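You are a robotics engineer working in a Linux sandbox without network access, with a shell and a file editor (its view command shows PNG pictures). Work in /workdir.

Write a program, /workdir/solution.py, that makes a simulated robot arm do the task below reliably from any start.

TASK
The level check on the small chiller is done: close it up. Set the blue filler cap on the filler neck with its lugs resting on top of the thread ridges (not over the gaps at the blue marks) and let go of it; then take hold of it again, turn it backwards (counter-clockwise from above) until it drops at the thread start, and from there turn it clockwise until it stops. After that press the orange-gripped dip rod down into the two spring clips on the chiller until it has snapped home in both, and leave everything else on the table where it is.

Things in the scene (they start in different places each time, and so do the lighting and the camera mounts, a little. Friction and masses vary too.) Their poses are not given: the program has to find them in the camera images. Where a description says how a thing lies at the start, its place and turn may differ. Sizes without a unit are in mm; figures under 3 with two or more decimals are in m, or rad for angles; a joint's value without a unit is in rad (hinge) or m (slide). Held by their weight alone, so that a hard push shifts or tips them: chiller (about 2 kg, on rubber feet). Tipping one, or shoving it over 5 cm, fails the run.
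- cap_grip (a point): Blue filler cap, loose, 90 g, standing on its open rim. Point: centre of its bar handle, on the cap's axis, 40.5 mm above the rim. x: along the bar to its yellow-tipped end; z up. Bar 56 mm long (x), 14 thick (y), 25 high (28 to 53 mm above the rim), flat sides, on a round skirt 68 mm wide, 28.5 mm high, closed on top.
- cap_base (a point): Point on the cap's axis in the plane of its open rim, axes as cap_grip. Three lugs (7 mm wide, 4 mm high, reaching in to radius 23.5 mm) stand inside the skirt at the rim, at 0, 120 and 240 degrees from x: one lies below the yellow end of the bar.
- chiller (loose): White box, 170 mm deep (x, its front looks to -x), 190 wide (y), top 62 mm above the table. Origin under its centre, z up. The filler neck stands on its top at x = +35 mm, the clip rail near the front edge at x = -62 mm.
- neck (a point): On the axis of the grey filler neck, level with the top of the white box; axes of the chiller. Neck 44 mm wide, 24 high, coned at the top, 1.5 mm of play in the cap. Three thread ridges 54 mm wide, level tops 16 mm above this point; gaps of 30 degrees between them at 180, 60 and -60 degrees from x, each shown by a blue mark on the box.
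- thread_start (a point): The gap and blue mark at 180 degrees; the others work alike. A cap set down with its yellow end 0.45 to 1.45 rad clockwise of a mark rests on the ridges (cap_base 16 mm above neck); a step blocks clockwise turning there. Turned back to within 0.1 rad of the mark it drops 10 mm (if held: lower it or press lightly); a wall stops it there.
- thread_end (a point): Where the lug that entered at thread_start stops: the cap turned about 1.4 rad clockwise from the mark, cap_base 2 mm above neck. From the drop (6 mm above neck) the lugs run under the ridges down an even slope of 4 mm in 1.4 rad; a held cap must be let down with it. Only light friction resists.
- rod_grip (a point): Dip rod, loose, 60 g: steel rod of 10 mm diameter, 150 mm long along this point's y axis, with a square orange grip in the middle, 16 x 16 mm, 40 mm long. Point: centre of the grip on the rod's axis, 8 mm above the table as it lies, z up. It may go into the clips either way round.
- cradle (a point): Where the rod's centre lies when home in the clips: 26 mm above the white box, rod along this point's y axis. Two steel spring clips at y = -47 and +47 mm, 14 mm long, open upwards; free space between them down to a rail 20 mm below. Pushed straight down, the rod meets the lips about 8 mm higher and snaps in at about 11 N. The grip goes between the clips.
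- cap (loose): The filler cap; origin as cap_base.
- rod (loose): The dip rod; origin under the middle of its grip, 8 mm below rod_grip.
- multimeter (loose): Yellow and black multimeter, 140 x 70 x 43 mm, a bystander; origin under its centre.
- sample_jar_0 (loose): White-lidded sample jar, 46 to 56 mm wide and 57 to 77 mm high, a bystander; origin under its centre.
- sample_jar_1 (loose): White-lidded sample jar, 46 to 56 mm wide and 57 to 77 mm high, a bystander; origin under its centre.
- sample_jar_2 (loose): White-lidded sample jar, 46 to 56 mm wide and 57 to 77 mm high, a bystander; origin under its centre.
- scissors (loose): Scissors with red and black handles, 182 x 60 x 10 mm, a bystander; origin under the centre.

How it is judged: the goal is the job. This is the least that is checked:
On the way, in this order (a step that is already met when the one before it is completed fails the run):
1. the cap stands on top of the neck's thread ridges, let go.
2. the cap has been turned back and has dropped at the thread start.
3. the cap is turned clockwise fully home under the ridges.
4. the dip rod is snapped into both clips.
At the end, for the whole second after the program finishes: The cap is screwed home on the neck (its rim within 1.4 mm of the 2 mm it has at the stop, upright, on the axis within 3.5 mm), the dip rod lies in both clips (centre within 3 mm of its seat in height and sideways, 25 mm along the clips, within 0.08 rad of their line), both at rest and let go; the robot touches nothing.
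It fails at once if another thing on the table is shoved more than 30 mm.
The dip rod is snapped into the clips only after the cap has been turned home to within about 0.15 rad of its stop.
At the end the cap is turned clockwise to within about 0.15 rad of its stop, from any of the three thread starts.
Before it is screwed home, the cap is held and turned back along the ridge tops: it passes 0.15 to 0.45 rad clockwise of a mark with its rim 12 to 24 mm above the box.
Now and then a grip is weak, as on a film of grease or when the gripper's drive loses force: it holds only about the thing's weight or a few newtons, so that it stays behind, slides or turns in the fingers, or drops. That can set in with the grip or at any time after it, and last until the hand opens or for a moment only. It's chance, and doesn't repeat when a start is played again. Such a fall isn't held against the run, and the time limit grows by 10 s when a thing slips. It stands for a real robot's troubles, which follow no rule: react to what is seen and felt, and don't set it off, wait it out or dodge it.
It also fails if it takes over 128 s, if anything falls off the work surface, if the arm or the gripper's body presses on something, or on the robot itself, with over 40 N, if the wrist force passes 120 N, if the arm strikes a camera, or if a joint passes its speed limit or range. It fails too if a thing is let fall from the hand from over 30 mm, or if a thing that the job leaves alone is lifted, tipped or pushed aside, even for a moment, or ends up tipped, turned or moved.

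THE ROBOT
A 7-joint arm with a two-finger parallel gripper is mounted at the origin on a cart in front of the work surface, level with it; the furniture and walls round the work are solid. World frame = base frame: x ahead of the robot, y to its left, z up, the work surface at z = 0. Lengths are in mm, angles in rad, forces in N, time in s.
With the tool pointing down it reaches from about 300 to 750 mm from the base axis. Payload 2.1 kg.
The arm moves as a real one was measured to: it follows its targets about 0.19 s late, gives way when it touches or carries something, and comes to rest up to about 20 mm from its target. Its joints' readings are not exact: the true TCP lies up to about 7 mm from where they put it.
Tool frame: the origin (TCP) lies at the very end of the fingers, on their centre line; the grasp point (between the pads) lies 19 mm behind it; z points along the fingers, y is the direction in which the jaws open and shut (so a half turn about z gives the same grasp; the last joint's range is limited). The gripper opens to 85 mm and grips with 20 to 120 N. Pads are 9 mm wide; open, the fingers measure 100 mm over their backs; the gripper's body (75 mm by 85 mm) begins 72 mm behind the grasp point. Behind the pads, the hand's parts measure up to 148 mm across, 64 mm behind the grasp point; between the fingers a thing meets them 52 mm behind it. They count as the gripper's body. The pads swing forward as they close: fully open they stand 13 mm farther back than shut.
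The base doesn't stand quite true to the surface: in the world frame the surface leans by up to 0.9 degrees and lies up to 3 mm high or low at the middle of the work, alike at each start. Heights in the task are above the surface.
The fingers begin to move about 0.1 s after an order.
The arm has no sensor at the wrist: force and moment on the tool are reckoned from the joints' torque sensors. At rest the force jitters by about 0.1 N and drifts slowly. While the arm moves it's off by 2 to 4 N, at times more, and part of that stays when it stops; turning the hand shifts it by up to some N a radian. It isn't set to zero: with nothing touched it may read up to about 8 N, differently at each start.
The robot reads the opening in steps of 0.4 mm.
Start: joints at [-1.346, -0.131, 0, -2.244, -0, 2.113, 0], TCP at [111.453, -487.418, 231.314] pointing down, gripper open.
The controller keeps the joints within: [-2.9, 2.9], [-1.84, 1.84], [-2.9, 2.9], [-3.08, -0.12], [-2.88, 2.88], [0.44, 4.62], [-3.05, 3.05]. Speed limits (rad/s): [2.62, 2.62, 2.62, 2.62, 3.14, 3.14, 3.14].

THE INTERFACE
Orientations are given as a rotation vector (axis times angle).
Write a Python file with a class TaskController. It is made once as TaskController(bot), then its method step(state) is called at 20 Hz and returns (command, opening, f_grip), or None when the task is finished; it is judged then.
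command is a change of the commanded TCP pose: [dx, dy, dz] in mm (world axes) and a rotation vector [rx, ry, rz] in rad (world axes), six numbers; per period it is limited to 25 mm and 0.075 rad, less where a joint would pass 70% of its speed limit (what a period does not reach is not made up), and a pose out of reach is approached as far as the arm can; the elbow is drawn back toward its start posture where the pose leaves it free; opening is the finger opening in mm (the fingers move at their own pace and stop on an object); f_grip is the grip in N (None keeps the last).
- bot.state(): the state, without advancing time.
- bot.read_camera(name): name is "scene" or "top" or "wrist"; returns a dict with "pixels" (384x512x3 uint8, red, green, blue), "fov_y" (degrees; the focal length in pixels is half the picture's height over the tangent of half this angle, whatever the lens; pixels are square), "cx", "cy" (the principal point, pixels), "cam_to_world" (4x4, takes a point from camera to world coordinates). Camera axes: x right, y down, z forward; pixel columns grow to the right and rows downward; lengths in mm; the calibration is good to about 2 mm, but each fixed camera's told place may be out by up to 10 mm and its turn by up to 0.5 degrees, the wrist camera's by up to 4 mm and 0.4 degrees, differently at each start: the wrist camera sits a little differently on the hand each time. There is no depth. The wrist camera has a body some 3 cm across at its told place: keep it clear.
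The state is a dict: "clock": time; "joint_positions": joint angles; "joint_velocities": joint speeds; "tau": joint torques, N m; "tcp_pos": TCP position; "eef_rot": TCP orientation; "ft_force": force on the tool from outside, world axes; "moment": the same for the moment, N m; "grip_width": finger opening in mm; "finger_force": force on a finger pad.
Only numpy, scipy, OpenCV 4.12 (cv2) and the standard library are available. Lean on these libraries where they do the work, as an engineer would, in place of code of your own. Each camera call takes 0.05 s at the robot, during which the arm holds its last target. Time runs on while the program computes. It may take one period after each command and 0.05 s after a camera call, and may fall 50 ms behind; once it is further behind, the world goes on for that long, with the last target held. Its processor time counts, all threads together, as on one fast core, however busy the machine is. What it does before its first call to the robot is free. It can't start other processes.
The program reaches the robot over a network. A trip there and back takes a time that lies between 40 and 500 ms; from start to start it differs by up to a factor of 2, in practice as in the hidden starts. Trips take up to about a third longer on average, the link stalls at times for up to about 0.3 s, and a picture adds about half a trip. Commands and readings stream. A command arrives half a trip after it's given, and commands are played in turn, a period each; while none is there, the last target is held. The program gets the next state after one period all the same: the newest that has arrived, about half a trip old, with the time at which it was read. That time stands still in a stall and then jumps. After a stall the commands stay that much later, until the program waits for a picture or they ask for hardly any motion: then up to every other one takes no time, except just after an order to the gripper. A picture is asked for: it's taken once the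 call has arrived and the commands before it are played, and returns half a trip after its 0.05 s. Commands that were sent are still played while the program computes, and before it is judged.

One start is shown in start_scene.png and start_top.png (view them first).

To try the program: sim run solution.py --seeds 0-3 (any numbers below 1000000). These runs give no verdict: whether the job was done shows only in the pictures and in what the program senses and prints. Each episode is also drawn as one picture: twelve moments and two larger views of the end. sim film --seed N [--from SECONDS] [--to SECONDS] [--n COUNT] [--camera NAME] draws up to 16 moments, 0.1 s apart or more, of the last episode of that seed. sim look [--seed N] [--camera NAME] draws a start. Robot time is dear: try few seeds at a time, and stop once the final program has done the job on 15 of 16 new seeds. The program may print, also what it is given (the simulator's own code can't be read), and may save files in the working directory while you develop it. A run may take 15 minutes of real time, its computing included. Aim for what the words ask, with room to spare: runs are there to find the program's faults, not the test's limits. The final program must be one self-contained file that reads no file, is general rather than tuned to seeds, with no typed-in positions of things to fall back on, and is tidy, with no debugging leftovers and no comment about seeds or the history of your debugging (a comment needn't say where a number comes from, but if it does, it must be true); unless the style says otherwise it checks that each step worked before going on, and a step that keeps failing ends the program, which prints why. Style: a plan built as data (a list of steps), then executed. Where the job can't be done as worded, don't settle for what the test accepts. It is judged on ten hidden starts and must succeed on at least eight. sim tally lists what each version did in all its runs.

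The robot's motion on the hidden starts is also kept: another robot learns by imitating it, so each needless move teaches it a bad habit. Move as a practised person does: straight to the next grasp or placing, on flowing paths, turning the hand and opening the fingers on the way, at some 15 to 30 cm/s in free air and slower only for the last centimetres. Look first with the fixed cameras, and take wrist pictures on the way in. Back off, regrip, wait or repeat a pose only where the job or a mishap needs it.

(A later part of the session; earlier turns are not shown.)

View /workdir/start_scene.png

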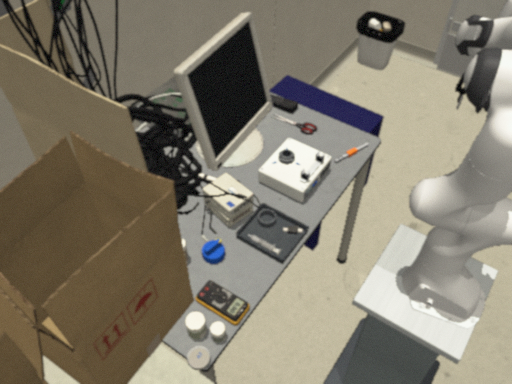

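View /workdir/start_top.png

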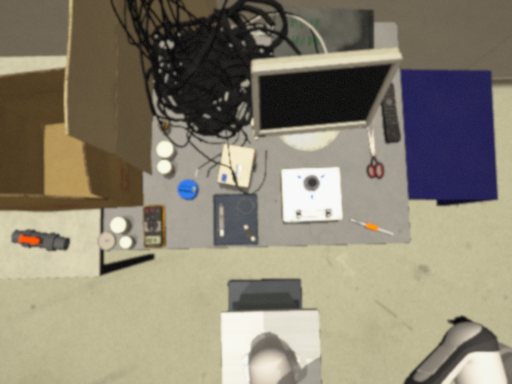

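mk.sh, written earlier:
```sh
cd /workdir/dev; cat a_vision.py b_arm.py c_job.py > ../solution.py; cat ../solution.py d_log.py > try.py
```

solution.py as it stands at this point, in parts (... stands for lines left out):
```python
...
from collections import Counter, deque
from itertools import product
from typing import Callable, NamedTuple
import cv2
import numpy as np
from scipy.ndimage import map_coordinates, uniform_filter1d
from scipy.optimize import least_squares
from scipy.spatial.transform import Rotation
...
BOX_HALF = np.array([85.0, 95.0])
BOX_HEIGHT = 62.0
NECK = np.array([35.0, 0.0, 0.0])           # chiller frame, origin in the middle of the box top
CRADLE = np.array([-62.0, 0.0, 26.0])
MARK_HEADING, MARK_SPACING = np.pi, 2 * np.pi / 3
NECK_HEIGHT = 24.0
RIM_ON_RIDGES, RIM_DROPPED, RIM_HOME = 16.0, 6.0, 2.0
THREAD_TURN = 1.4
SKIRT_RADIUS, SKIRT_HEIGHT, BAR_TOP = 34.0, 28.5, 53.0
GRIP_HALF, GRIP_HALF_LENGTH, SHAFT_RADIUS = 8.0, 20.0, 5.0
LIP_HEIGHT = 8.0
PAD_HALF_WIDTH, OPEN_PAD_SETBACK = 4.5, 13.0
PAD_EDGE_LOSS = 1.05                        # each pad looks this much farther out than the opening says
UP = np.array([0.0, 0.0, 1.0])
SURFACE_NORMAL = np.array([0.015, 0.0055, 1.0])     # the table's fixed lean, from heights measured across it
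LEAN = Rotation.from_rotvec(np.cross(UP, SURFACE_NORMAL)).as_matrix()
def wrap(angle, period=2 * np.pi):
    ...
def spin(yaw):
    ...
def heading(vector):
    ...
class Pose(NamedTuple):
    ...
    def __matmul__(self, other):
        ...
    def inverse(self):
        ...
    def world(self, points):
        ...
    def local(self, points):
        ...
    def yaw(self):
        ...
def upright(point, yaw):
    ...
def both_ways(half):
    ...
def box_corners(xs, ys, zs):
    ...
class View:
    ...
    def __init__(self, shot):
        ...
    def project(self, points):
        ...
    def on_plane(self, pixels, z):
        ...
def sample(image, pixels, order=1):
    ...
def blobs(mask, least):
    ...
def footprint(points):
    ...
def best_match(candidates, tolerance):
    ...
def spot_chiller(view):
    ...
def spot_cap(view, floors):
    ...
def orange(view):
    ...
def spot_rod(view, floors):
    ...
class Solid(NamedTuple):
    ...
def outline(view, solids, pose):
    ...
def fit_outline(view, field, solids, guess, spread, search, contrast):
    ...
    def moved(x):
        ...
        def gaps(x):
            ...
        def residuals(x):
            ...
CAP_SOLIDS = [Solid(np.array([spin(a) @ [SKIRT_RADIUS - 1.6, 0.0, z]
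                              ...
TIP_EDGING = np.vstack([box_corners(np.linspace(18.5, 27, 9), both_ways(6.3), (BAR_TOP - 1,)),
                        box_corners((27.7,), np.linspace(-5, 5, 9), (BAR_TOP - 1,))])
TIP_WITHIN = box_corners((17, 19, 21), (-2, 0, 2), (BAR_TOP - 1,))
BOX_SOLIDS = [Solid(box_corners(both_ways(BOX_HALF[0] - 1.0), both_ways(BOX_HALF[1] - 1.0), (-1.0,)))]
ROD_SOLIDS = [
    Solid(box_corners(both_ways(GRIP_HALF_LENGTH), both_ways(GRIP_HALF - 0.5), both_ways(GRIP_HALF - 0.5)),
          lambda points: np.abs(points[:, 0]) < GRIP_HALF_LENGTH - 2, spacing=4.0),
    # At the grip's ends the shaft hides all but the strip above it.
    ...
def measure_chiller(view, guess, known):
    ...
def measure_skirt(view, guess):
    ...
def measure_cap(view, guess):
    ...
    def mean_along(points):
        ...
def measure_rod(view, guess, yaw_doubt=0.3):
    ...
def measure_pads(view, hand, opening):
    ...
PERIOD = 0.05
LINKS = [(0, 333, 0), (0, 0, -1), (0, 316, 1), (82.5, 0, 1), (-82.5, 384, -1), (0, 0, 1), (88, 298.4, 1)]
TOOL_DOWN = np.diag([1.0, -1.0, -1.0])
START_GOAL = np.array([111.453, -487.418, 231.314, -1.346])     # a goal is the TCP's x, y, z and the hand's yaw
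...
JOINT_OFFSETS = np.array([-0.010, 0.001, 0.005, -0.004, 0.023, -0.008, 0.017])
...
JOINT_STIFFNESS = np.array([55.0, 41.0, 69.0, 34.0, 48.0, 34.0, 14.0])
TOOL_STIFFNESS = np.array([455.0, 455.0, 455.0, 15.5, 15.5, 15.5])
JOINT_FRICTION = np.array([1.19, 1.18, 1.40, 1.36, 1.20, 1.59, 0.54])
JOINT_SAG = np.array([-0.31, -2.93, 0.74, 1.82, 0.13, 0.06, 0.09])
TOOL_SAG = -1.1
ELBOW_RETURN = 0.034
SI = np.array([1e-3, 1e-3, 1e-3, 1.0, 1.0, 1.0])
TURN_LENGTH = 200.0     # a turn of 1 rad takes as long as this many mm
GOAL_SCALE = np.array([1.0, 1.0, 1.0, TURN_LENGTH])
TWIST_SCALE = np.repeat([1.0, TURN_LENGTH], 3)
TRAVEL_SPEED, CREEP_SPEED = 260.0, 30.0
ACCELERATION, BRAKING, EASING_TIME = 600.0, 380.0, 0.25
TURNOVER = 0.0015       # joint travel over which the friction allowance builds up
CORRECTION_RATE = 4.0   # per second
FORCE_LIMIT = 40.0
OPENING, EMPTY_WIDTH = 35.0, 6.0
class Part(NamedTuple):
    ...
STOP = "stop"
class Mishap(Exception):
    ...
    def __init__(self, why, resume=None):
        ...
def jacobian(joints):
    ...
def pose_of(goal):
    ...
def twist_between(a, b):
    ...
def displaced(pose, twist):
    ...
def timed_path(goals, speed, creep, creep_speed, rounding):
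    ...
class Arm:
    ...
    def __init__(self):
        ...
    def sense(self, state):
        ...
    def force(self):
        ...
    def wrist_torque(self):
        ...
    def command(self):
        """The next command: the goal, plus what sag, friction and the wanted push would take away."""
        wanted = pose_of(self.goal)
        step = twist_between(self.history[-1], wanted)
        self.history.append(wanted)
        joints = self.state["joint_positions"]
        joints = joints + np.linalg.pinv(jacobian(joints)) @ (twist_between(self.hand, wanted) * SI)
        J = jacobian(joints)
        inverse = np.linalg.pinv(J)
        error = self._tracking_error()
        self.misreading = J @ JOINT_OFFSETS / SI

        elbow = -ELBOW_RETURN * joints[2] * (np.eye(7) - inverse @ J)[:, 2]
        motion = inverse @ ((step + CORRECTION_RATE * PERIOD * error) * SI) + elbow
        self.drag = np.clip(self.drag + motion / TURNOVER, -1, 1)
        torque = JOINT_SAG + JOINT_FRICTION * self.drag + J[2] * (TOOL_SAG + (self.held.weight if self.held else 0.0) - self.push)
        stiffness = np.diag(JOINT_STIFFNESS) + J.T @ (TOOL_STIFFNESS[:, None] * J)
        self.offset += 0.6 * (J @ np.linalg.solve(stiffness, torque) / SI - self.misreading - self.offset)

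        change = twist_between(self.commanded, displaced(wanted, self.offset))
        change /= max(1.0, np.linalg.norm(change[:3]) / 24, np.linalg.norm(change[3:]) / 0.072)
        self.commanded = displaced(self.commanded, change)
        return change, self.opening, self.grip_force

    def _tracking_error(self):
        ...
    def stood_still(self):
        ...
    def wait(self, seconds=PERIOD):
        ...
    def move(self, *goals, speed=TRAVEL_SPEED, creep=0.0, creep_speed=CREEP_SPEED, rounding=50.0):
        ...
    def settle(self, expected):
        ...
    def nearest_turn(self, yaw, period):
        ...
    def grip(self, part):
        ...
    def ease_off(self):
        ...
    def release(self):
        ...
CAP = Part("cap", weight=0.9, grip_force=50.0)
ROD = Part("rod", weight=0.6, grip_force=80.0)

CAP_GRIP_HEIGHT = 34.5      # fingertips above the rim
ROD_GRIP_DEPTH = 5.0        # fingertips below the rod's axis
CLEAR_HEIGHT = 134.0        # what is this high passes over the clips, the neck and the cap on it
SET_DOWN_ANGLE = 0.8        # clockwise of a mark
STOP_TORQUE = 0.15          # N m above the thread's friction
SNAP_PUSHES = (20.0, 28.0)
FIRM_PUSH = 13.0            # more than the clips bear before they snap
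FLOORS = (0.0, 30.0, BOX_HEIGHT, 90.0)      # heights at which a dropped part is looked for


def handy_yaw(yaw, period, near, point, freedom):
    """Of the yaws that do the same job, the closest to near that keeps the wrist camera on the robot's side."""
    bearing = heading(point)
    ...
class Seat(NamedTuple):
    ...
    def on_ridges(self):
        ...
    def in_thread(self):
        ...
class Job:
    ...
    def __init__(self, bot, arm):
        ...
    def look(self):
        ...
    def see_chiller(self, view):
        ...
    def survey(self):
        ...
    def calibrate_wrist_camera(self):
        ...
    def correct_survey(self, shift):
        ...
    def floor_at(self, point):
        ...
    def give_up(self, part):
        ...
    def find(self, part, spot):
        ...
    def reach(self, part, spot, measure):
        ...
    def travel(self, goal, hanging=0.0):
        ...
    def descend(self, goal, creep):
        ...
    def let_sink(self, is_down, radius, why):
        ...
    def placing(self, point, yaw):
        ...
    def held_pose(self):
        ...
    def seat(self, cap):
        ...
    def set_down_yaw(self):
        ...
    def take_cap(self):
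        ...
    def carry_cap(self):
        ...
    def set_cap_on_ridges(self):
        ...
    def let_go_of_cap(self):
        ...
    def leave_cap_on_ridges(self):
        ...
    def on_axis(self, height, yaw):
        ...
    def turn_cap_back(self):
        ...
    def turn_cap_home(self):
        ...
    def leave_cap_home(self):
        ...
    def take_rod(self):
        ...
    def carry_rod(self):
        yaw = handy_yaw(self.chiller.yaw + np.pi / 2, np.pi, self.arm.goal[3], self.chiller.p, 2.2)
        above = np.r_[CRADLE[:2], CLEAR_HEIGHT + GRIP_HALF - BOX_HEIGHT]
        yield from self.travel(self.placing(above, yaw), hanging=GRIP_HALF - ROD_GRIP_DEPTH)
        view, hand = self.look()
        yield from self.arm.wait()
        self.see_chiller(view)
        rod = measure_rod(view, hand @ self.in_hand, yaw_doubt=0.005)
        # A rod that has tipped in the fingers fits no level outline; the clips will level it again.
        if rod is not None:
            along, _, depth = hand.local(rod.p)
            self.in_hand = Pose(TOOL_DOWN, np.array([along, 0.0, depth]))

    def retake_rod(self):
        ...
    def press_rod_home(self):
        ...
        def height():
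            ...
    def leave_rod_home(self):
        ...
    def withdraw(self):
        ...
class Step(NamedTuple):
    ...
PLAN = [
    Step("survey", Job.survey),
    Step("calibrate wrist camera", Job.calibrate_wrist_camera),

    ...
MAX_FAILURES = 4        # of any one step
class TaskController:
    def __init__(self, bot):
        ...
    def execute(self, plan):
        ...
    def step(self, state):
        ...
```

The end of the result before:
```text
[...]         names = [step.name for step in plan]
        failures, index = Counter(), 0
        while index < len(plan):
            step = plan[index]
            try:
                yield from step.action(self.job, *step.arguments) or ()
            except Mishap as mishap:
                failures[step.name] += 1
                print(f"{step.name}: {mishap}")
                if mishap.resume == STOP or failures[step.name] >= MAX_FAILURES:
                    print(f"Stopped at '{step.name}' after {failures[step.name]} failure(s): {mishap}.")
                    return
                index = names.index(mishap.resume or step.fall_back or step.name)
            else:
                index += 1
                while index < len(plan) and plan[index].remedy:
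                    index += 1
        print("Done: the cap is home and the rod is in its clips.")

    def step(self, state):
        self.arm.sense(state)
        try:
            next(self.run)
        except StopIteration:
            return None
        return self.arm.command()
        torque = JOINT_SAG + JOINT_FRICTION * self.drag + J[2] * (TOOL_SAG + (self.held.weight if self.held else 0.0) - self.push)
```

```bash
cd /workdir/dev; python3 - <<'E'
def sub(s,a,b):
    assert a in s,a
    return s.replace(a,b)
s=open('b_arm.py').read()
s=sub(s,"        torque = JOINT_SAG + JOINT_FRICTION * self.drag + J[2] * (TOOL_SAG + (self.held.weight if self.held else 0.0) - self.push)\n","        lift = TOOL_SAG + (self.held.weight if self.held else 0.0) - self.push\n        torque = JOINT_SAG + JOINT_FRICTION * self.drag + J[2] * lift\n")
s=sub(s,"LINKS = [","# Modified Denavit-Hartenberg rows: a, d and the twist in quarter turns; the last one reaches the TCP.\nLINKS = [")
open('b_arm.py','w').write(s)
s=open('c_job.py').read()
s=sub(s,"# more than the clips bear before they snap","# a grip that passes on less is slipping")
s=sub(s,"        # A rod that has tipped in the fingers fits no level outline; the clips will level it again.\n","        # If the fingers hide too much of the grip, the rod is taken to sit where it was gripped.\n")
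open('c_job.py','w').write(s)
E
sh mk.sh; sed -n '/- the arm$/,/def find(/p' ../solution.py; cd ..; sim run dev/try.py --seeds 27,54,28
```

```text
# ---------------------------------------------------------------- the arm

PERIOD = 0.05
# Modified Denavit-Hartenberg rows: a, d and the twist in quarter turns; the last one reaches the TCP.
LINKS = [(0, 333, 0), (0, 0, -1), (0, 316, 1), (82.5, 0, 1), (-82.5, 384, -1), (0, 0, 1), (88, 298.4, 1)]
TOOL_DOWN = np.diag([1.0, -1.0, -1.0])
START_GOAL = np.array([111.453, -487.418, 231.314, -1.346])     # a goal is the TCP's x, y, z and the hand's yaw

# True joint angles less their readings, fitted to wrist pictures of the chiller from many poses.
JOINT_OFFSETS = np.array([-0.010, 0.001, 0.005, -0.004, 0.023, -0.008, 0.017])

# The arm as a spring with dry friction in its joints, fitted to recorded motion (SI units).
JOINT_STIFFNESS = np.array([55.0, 41.0, 69.0, 34.0, 48.0, 34.0, 14.0])
TOOL_STIFFNESS = np.array([455.0, 455.0, 455.0, 15.5, 15.5, 15.5])
JOINT_FRICTION = np.array([1.19, 1.18, 1.40, 1.36, 1.20, 1.59, 0.54])
JOINT_SAG = np.array([-0.31, -2.93, 0.74, 1.82, 0.13, 0.06, 0.09])
TOOL_SAG = -1.1
ELBOW_RETURN = 0.034

SI = np.array([1e-3, 1e-3, 1e-3, 1.0, 1.0, 1.0])
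TURN_LENGTH = 200.0     # a turn of 1 rad takes as long as this many mm
GOAL_SCALE = np.array([1.0, 1.0, 1.0, TURN_LENGTH])
TWIST_SCALE = np.repeat([1.0, TURN_LENGTH], 3)
TRAVEL_SPEED, CREEP_SPEED = 260.0, 30.0
ACCELERATION, BRAKING, EASING_TIME = 600.0, 380.0, 0.25
TURNOVER = 0.0015       # joint travel over which the friction allowance builds up
CORRECTION_RATE = 4.0   # per second
FORCE_LIMIT = 40.0
OPENING, EMPTY_WIDTH = 35.0, 6.0


class Part(NamedTuple):
    """A thing the arm picks up."""
    name: str
    weight: float
    grip_force: float


STOP = "stop"


class Mishap(Exception):
    """A step did not work; resume may name the step at which to take the plan up again, or be STOP."""

    def __init__(self, why, resume=None):
        super().__init__(why)
        self.resume = resume


def jacobian(joints):
    """Tool twist per joint speed, in SI units."""
    frame, axes, origins = np.eye(4), [], []
    for (a, d, twist), angle in zip(LINKS, joints):
        c, s, straight = np.cos(angle), np.sin(angle), 1 - abs(twist)
        frame = frame @ np.array([[c, -s, 0, a],
                                  [s * straight, c * straight, -twist, -twist * d],
                                  [s * twist, c * twist, straight, straight * d],
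                                  [0, 0, 0, 1]])
        axes.append(frame[:3, 2])
        origins.append(frame[:3, 3])
    return np.vstack([np.cross(axes, origins[-1] - np.array(origins)).T / 1000, np.transpose(axes)])


def pose_of(goal):
    """The hand at a goal, pointing straight at the table."""
    return Pose(upright(goal[:3], goal[3]).R @ TOOL_DOWN, goal[:3])


def twist_between(a, b):
    return np.r_[b.p - a.p, Rotation.from_matrix(b.R @ a.R.T).as_rotvec()]


def displaced(pose, twist):
    return Pose(Rotation.from_rotvec(twist[3:]).as_matrix() @ pose.R, pose.p + twist[:3])


def timed_path(goals, speed, creep, creep_speed, rounding):
    """One goal per period along the waypoints, corners rounded, the last creep mm slow."""
    points = np.array(goals) * GOAL_SCALE
    curve, u = [points[0]], np.linspace(0, 1, 20)[:, None]
    for before, corner, after in zip(points, points[1:], points[2:]):
        enter, leave = (corner + (end - corner) * min(0.5, rounding / (np.linalg.norm(end - corner) + 1e-9))
                        for end in (before, after))
        curve.extend((1 - u) ** 2 * enter + 2 * u * (1 - u) * corner + u ** 2 * leave)
    curve = np.array(curve + [points[-1]])
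    along = np.r_[0, np.cumsum(np.linalg.norm(np.diff(curve, axis=0), axis=1))]
    done, pace, stations = 0.0, 0.0, []
    while done < along[-1]:
        room = max(0.0, along[-1] - done - creep)
        braking = creep_speed + min(np.sqrt(2 * BRAKING * room), room / EASING_TIME)
        pace = min(speed, pace + ACCELERATION * PERIOD, braking)
        done += pace * PERIOD
        stations.append(min(done, along[-1]))
    stations = uniform_filter1d(np.r_[0.0, stations, along[-1]], 3, mode="nearest")
    return np.column_stack([np.interp(stations, along, column) for column in curve.T]) / GOAL_SCALE


class Arm:
    """Leads the soft, late-following arm along a path of goals. Its moves are generators, a period per yield."""

    def __init__(self):
        self.state = self.rest_force = None
        self.reading = self.hand = None     # the hand's pose as the robot tells it, and corrected
        self.misreading = np.zeros(6)       # the twist from the one to the other, at the goal
        self.forces, self.wrist_torques = deque(maxlen=3), deque(maxlen=5)
        self.goal = START_GOAL.copy()
        self.commanded = Pose(spin(self.goal[3]) @ TOOL_DOWN, self.goal[:3])
        self.history = deque([pose_of(self.goal)] * 40, maxlen=40)
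        self.lag = 14.0                 # periods from a goal to the reading that shows it reached
        self.drag = np.zeros(7)         # which way each joint is leaning on its friction, -1 to 1
        self.offset = np.zeros(6)
        self.touching = False           # errors in position then come from the contact and are not corrected
        self.push = 0.0
        self.opening, self.grip_force = OPENING, 40.0
        self.held = None
        self.reflex_pause = 0           # periods until a high force counts as a new collision

    def sense(self, state):
        self.state = state
        self.reading = Pose(Rotation.from_rotvec(state["eef_rot"]).as_matrix(), np.asarray(state["tcp_pos"]))
        self.hand = displaced(self.reading, jacobian(state["joint_positions"]) @ JOINT_OFFSETS / SI)
        force = np.asarray(state["ft_force"])
        self.forces.append(force)
        self.wrist_torques.append(state["tau"][6])
        if self.rest_force is None:
            self.rest_force = force
        elif not self.touching:
            self.rest_force = self.rest_force + np.clip(0.05 * (force - self.rest_force), -0.1, 0.1)

    @property
    def force(self):
        return np.median(self.forces, axis=0) - self.rest_force

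    @property
    def wrist_torque(self):
        return np.median(self.wrist_torques)

    def command(self):
        """The next command: the goal, plus what sag, friction and the wanted push would take away."""
        wanted = pose_of(self.goal)
        step = twist_between(self.history[-1], wanted)
        self.history.append(wanted)
        joints = self.state["joint_positions"]
        joints = joints + np.linalg.pinv(jacobian(joints)) @ (twist_between(self.hand, wanted) * SI)
        J = jacobian(joints)
        inverse = np.linalg.pinv(J)
        error = self._tracking_error()
        self.misreading = J @ JOINT_OFFSETS / SI

        elbow = -ELBOW_RETURN * joints[2] * (np.eye(7) - inverse @ J)[:, 2]
        motion = inverse @ ((step + CORRECTION_RATE * PERIOD * error) * SI) + elbow
        self.drag = np.clip(self.drag + motion / TURNOVER, -1, 1)
        lift = TOOL_SAG + (self.held.weight if self.held else 0.0) - self.push
        torque = JOINT_SAG + JOINT_FRICTION * self.drag + J[2] * lift
        stiffness = np.diag(JOINT_STIFFNESS) + J.T @ (TOOL_STIFFNESS[:, None] * J)
        self.offset += 0.6 * (J @ np.linalg.solve(stiffness, torque) / SI - self.misreading - self.offset)

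        change = twist_between(self.commanded, displaced(wanted, self.offset))
        change /= max(1.0, np.linalg.norm(change[:3]) / 24, np.linalg.norm(change[3:]) / 0.072)
        self.commanded = displaced(self.commanded, change)
        return change, self.opening, self.grip_force

    def _tracking_error(self):
        """How far the reading is from the goal it answers to, across the path. Fast moves update the lag."""
        back = int(round(self.lag))
        due = self.history[-1 - back]
        error = twist_between(self.hand, due)
        velocity = twist_between(self.history[-2 - back], self.history[-back]) * TWIST_SCALE / 2
        pace = np.linalg.norm(velocity)
        if pace > 0.05:
            behind = error * TWIST_SCALE @ velocity / pace ** 2
            if pace > 5 and not self.touching:
                self.lag = np.clip(self.lag + 0.15 * behind, 4, 30)
            error = error - np.clip(behind, -3, 3) * velocity / TWIST_SCALE
        return np.zeros(6) if self.touching else error / (1 + (pace / 3) ** 2)

    def stood_still(self):
        """The arm has held its last goal for a while, as it does during a picture."""
        self.history.extend([self.history[-1]] * self.history.maxlen)

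    def wait(self, seconds=PERIOD):
        """Let time pass, watching the force and the grip."""
        for _ in range(int(round(seconds / PERIOD))):
            yield
            self.reflex_pause -= 1
            if self.held and self.state["grip_width"] < EMPTY_WIDTH:
                raise Mishap(f"the {self.held.name} is not in the fingers", f"give up {self.held.name}")
            if np.linalg.norm(self.force) > FORCE_LIMIT and self.reflex_pause < 0:
                self.reflex_pause = 2 * self.lag
                yield from self.ease_off()
                raise Mishap("the hand ran into something")

    def move(self, *goals, speed=TRAVEL_SPEED, creep=0.0, creep_speed=CREEP_SPEED, rounding=50.0):
        for self.goal in timed_path([self.goal, *goals], speed, creep, creep_speed, rounding):
            yield from self.wait()

    def settle(self, expected):
        """Wait for the readings to show the hand at rest with expected() true; returns whether they did.

        The link may stall, so a little longer than the usual lag is allowed.
        """
        yield from self.wait(self.lag * PERIOD)
        for _ in range(16):
            twist = jacobian(self.state["joint_positions"]) @ self.state["joint_velocities"]
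            if np.linalg.norm(twist / SI * TWIST_SCALE) < 8 and expected():
                return True
            yield from self.wait()
        return expected()

    def nearest_turn(self, yaw, period):
        """Of the yaws a whole number of periods from this one, the closest to the goal's."""
        return self.goal[3] + wrap(yaw - self.goal[3], period)

    def grip(self, part):
        self.opening, self.grip_force, self.touching, self.held = 0.0, part.grip_force, True, part
        yield from self.wait(0.45)

    def ease_off(self):
        """Take the load off a contact: the place where the hand has come to rest becomes the goal."""
        self.goal = np.r_[self.hand.p, self.nearest_turn(self.hand.yaw, 2 * np.pi)]
        self.history.append(pose_of(self.goal))
        self.drag, self.push = np.zeros(7), 0.0
        yield from self.wait(0.15)

    def release(self):
        if self.held:
            self.opening = np.clip(self.state["grip_width"] + 10, OPENING, 85.0)
        self.held = None
        yield from self.wait(0.3)
        self.touching = False


# ---------------------------------------------------------------- the job

CAP = Part("cap", weight=0.9, grip_force=50.0)
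ROD = Part("rod", weight=0.6, grip_force=80.0)

CAP_GRIP_HEIGHT = 34.5      # fingertips above the rim
ROD_GRIP_DEPTH = 5.0        # fingertips below the rod's axis
CLEAR_HEIGHT = 134.0        # what is this high passes over the clips, the neck and the cap on it
SET_DOWN_ANGLE = 0.8        # clockwise of a mark
STOP_TORQUE = 0.15          # N m above the thread's friction
SNAP_PUSHES = (20.0, 28.0)
FIRM_PUSH = 13.0            # a grip that passes on less is slipping
FLOORS = (0.0, 30.0, BOX_HEIGHT, 90.0)      # heights at which a dropped part is looked for


def handy_yaw(yaw, period, near, point, freedom):
    """Of the yaws that do the same job, the closest to near that keeps the wrist camera on the robot's side."""
    bearing = heading(point)
    options = bearing + wrap(yaw - bearing, period) + period * np.arange(-1, 2)
    options = options[np.abs(options - bearing) <= freedom]
    return options[np.argmin(np.abs(options - near))]


class Seat(NamedTuple):
    """How the cap sits on the neck."""
    off_axis: float
    height: float
    angle: float        # clockwise of a mark

    @property
    def on_ridges(self):
        return self.off_axis < 6 and abs(self.height - RIM_ON_RIDGES) < 5

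    @property
    def in_thread(self):
        return self.off_axis < 6 and self.height <= RIM_ON_RIDGES - 5


class Job:
    """What is known of the scene, and the steps that change it."""

    def __init__(self, bot, arm):
        self.bot, self.arm = bot, arm
        self.chiller = None
        self.survey_corrected = self.chiller_measured = False
        self.parts = {}                 # last known pose of the cap and of the rod
        self.in_hand = None             # pose of the held part in the tool frame
        self.told_mount = self.true_mount = None
        self.rod_pressed_firmly = False

    # ---- looking

    def look(self):
        """A wrist picture, its camera pose corrected, and the pose of the hand when it was taken."""
        view = View(self.bot.read_camera("wrist"))
        self.arm.stood_still()
        hand = displaced(view.camera @ self.told_mount.inverse(), self.arm.misreading)
        view.camera = hand @ self.true_mount
        return view, hand

    def see_chiller(self, view):
        """The first view, from highest up, shows the box best; later ones only follow it if it has moved."""
        chiller = measure_chiller(view, self.chiller, known=self.chiller_measured)
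        if chiller is not None:
            self.chiller, self.chiller_measured = chiller, True
        if not self.chiller_measured:
            raise Mishap("the wrist camera does not show the chiller")

    def survey(self):
        view = View(self.bot.read_camera("top"))
        self.chiller, self.parts = spot_chiller(view), {CAP: spot_cap(view, [0.0]), ROD: spot_rod(view, [0.0])}
        for name, pose in ("chiller", self.chiller), ("cap", self.parts[CAP]), ("rod", self.parts[ROD]):
            if pose is None:
                raise Mishap(f"the top camera does not show the {name}")

    def calibrate_wrist_camera(self):
        view, reading = View(self.bot.read_camera("wrist")), self.arm.reading
        hand = measure_pads(view, reading, self.arm.state["grip_width"])
        if hand is None:
            raise Mishap("the wrist camera does not show the pads")
        self.told_mount, self.true_mount = reading.inverse() @ view.camera, hand.inverse() @ view.camera

    def correct_survey(self, shift):
        """The top camera misplaces everything alike: the first close look shows by how much."""
        shift = Pose(np.eye(3), np.r_[shift[:2], 0.0])
        self.chiller, self.parts[ROD] = shift @ self.chiller, shift @ self.parts[ROD]
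        self.survey_corrected = True

    def floor_at(self, point):
        return BOX_HEIGHT if np.all(np.abs(self.chiller.local(point)[:2]) < BOX_HALF) else 0.0

    def give_up(self, part):
        """The part has left the fingers: expect it below the place where that was felt."""
        lost = self.held_pose()
        if np.linalg.norm((lost.p - self.parts[part].p)[:2]) > 15:
            self.parts[part] = upright(np.r_[lost.p[:2], self.floor_at(lost.p)], lost.yaw)
        yield from self.arm.release()

    def find(self, part, spot):
seed 27: ran (38.08 s)
  peaks (forces smoothed over 0.04 s; joint_speed as a share of its limit): {'wrist_N': 24.53, 'joint_speed': 0.43}
  printed:
       carry cap in hand [ 4.017 -0.167 32.991] -3.14
       set cap on ridges [ 1.047 15.977  0.797] F [0.625 0.777 7.233]
       leave cap on ridges [ 1.15  15.102  0.779]
       turn cap back [ 1.382  7.853 -0.049] F [-2.201  1.192  5.704]
       turn cap home [1.388 4.495 1.454] F [ 1.323 -2.577  2.507]
       leave cap home [1.525 1.297 1.384]
       carry rod in hand [-0.542  0.    -5.752] 0.0
       press rod home [ 0.849  1.331 -1.146] [-2.446  2.088 17.03 ]
       leave rod home [-0.091  1.051 -0.823]
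    Done: the cap is home and the rod is in its clips.
    log /workdir/dev/runs/92168446.pkl lag 15.2
seed 54: ran (38.06 s)
  peaks (forces smoothed over 0.04 s; joint_speed as a share of its limit): {'wrist_N': 25.35, 'joint_speed': 0.43}
  printed:
       carry cap in hand [ 0.726 -0.201 35.356] -3.14
       set cap on ridges [ 0.126 15.112  0.8  ] F [-0.941  0.448  5.717]
       leave cap on ridges [ 0.288 14.21   0.792]
       turn cap back [ 1.885  7.364 -0.041] F [1.701 2.048 4.093]
       turn cap home [2.875 3.925 1.455] F [-3.435 -1.088 -0.25 ]
       leave cap home [0.905 0.528 1.386]
       carry rod in hand [ 0.757  0.    -5.917] 0.0
       press rod home [ 1.186  0.847 -2.26 ] [-5.48   0.422 18.86 ]
       leave rod home [ 0.089  0.113 -1.649]
    Done: the cap is home and the rod is in its clips.
    log /workdir/dev/runs/92168522.pkl lag 16.7
seed 28: ran (37.02 s)
  peaks (forces smoothed over 0.04 s; joint_speed as a share of its limit): {'wrist_N': 25.88, 'joint_speed': 0.39}
  printed:
       carry cap in hand [ 4.184 -0.181 34.157] 0.0
       set cap on ridges [ 1.509 16.197  0.798] F [-0.671  0.521  6.28 ]
       leave cap on ridges [ 1.744 15.859  0.81 ]
       turn cap back [ 1.396  8.662 -0.04 ] F [-0.144  1.193  5.481]
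       turn cap home [2.191 5.313 1.457] F [ 1.765 -2.279 -0.168]
       leave cap home [0.78  2.168 1.419]
       carry rod in hand [ 0.855  0.    -4.829] 0.0
       press rod home [ 0.505  0.647 -2.55 ] [-4.372 -0.446 20.402]
       leave rod home [ 0.386  0.141 -2.175]
    Done: the cap is home and the rod is in its clips.
    log /workdir/dev/runs/92168478.pkl lag 16.5
seed 27 drawn, picture: /workdir/pics/film_23_27.png
seed 28 drawn, picture: /workdir/pics/film_23_28.png
seed 54 drawn, picture: /workdir/pics/film_23_54.png
3 run
```

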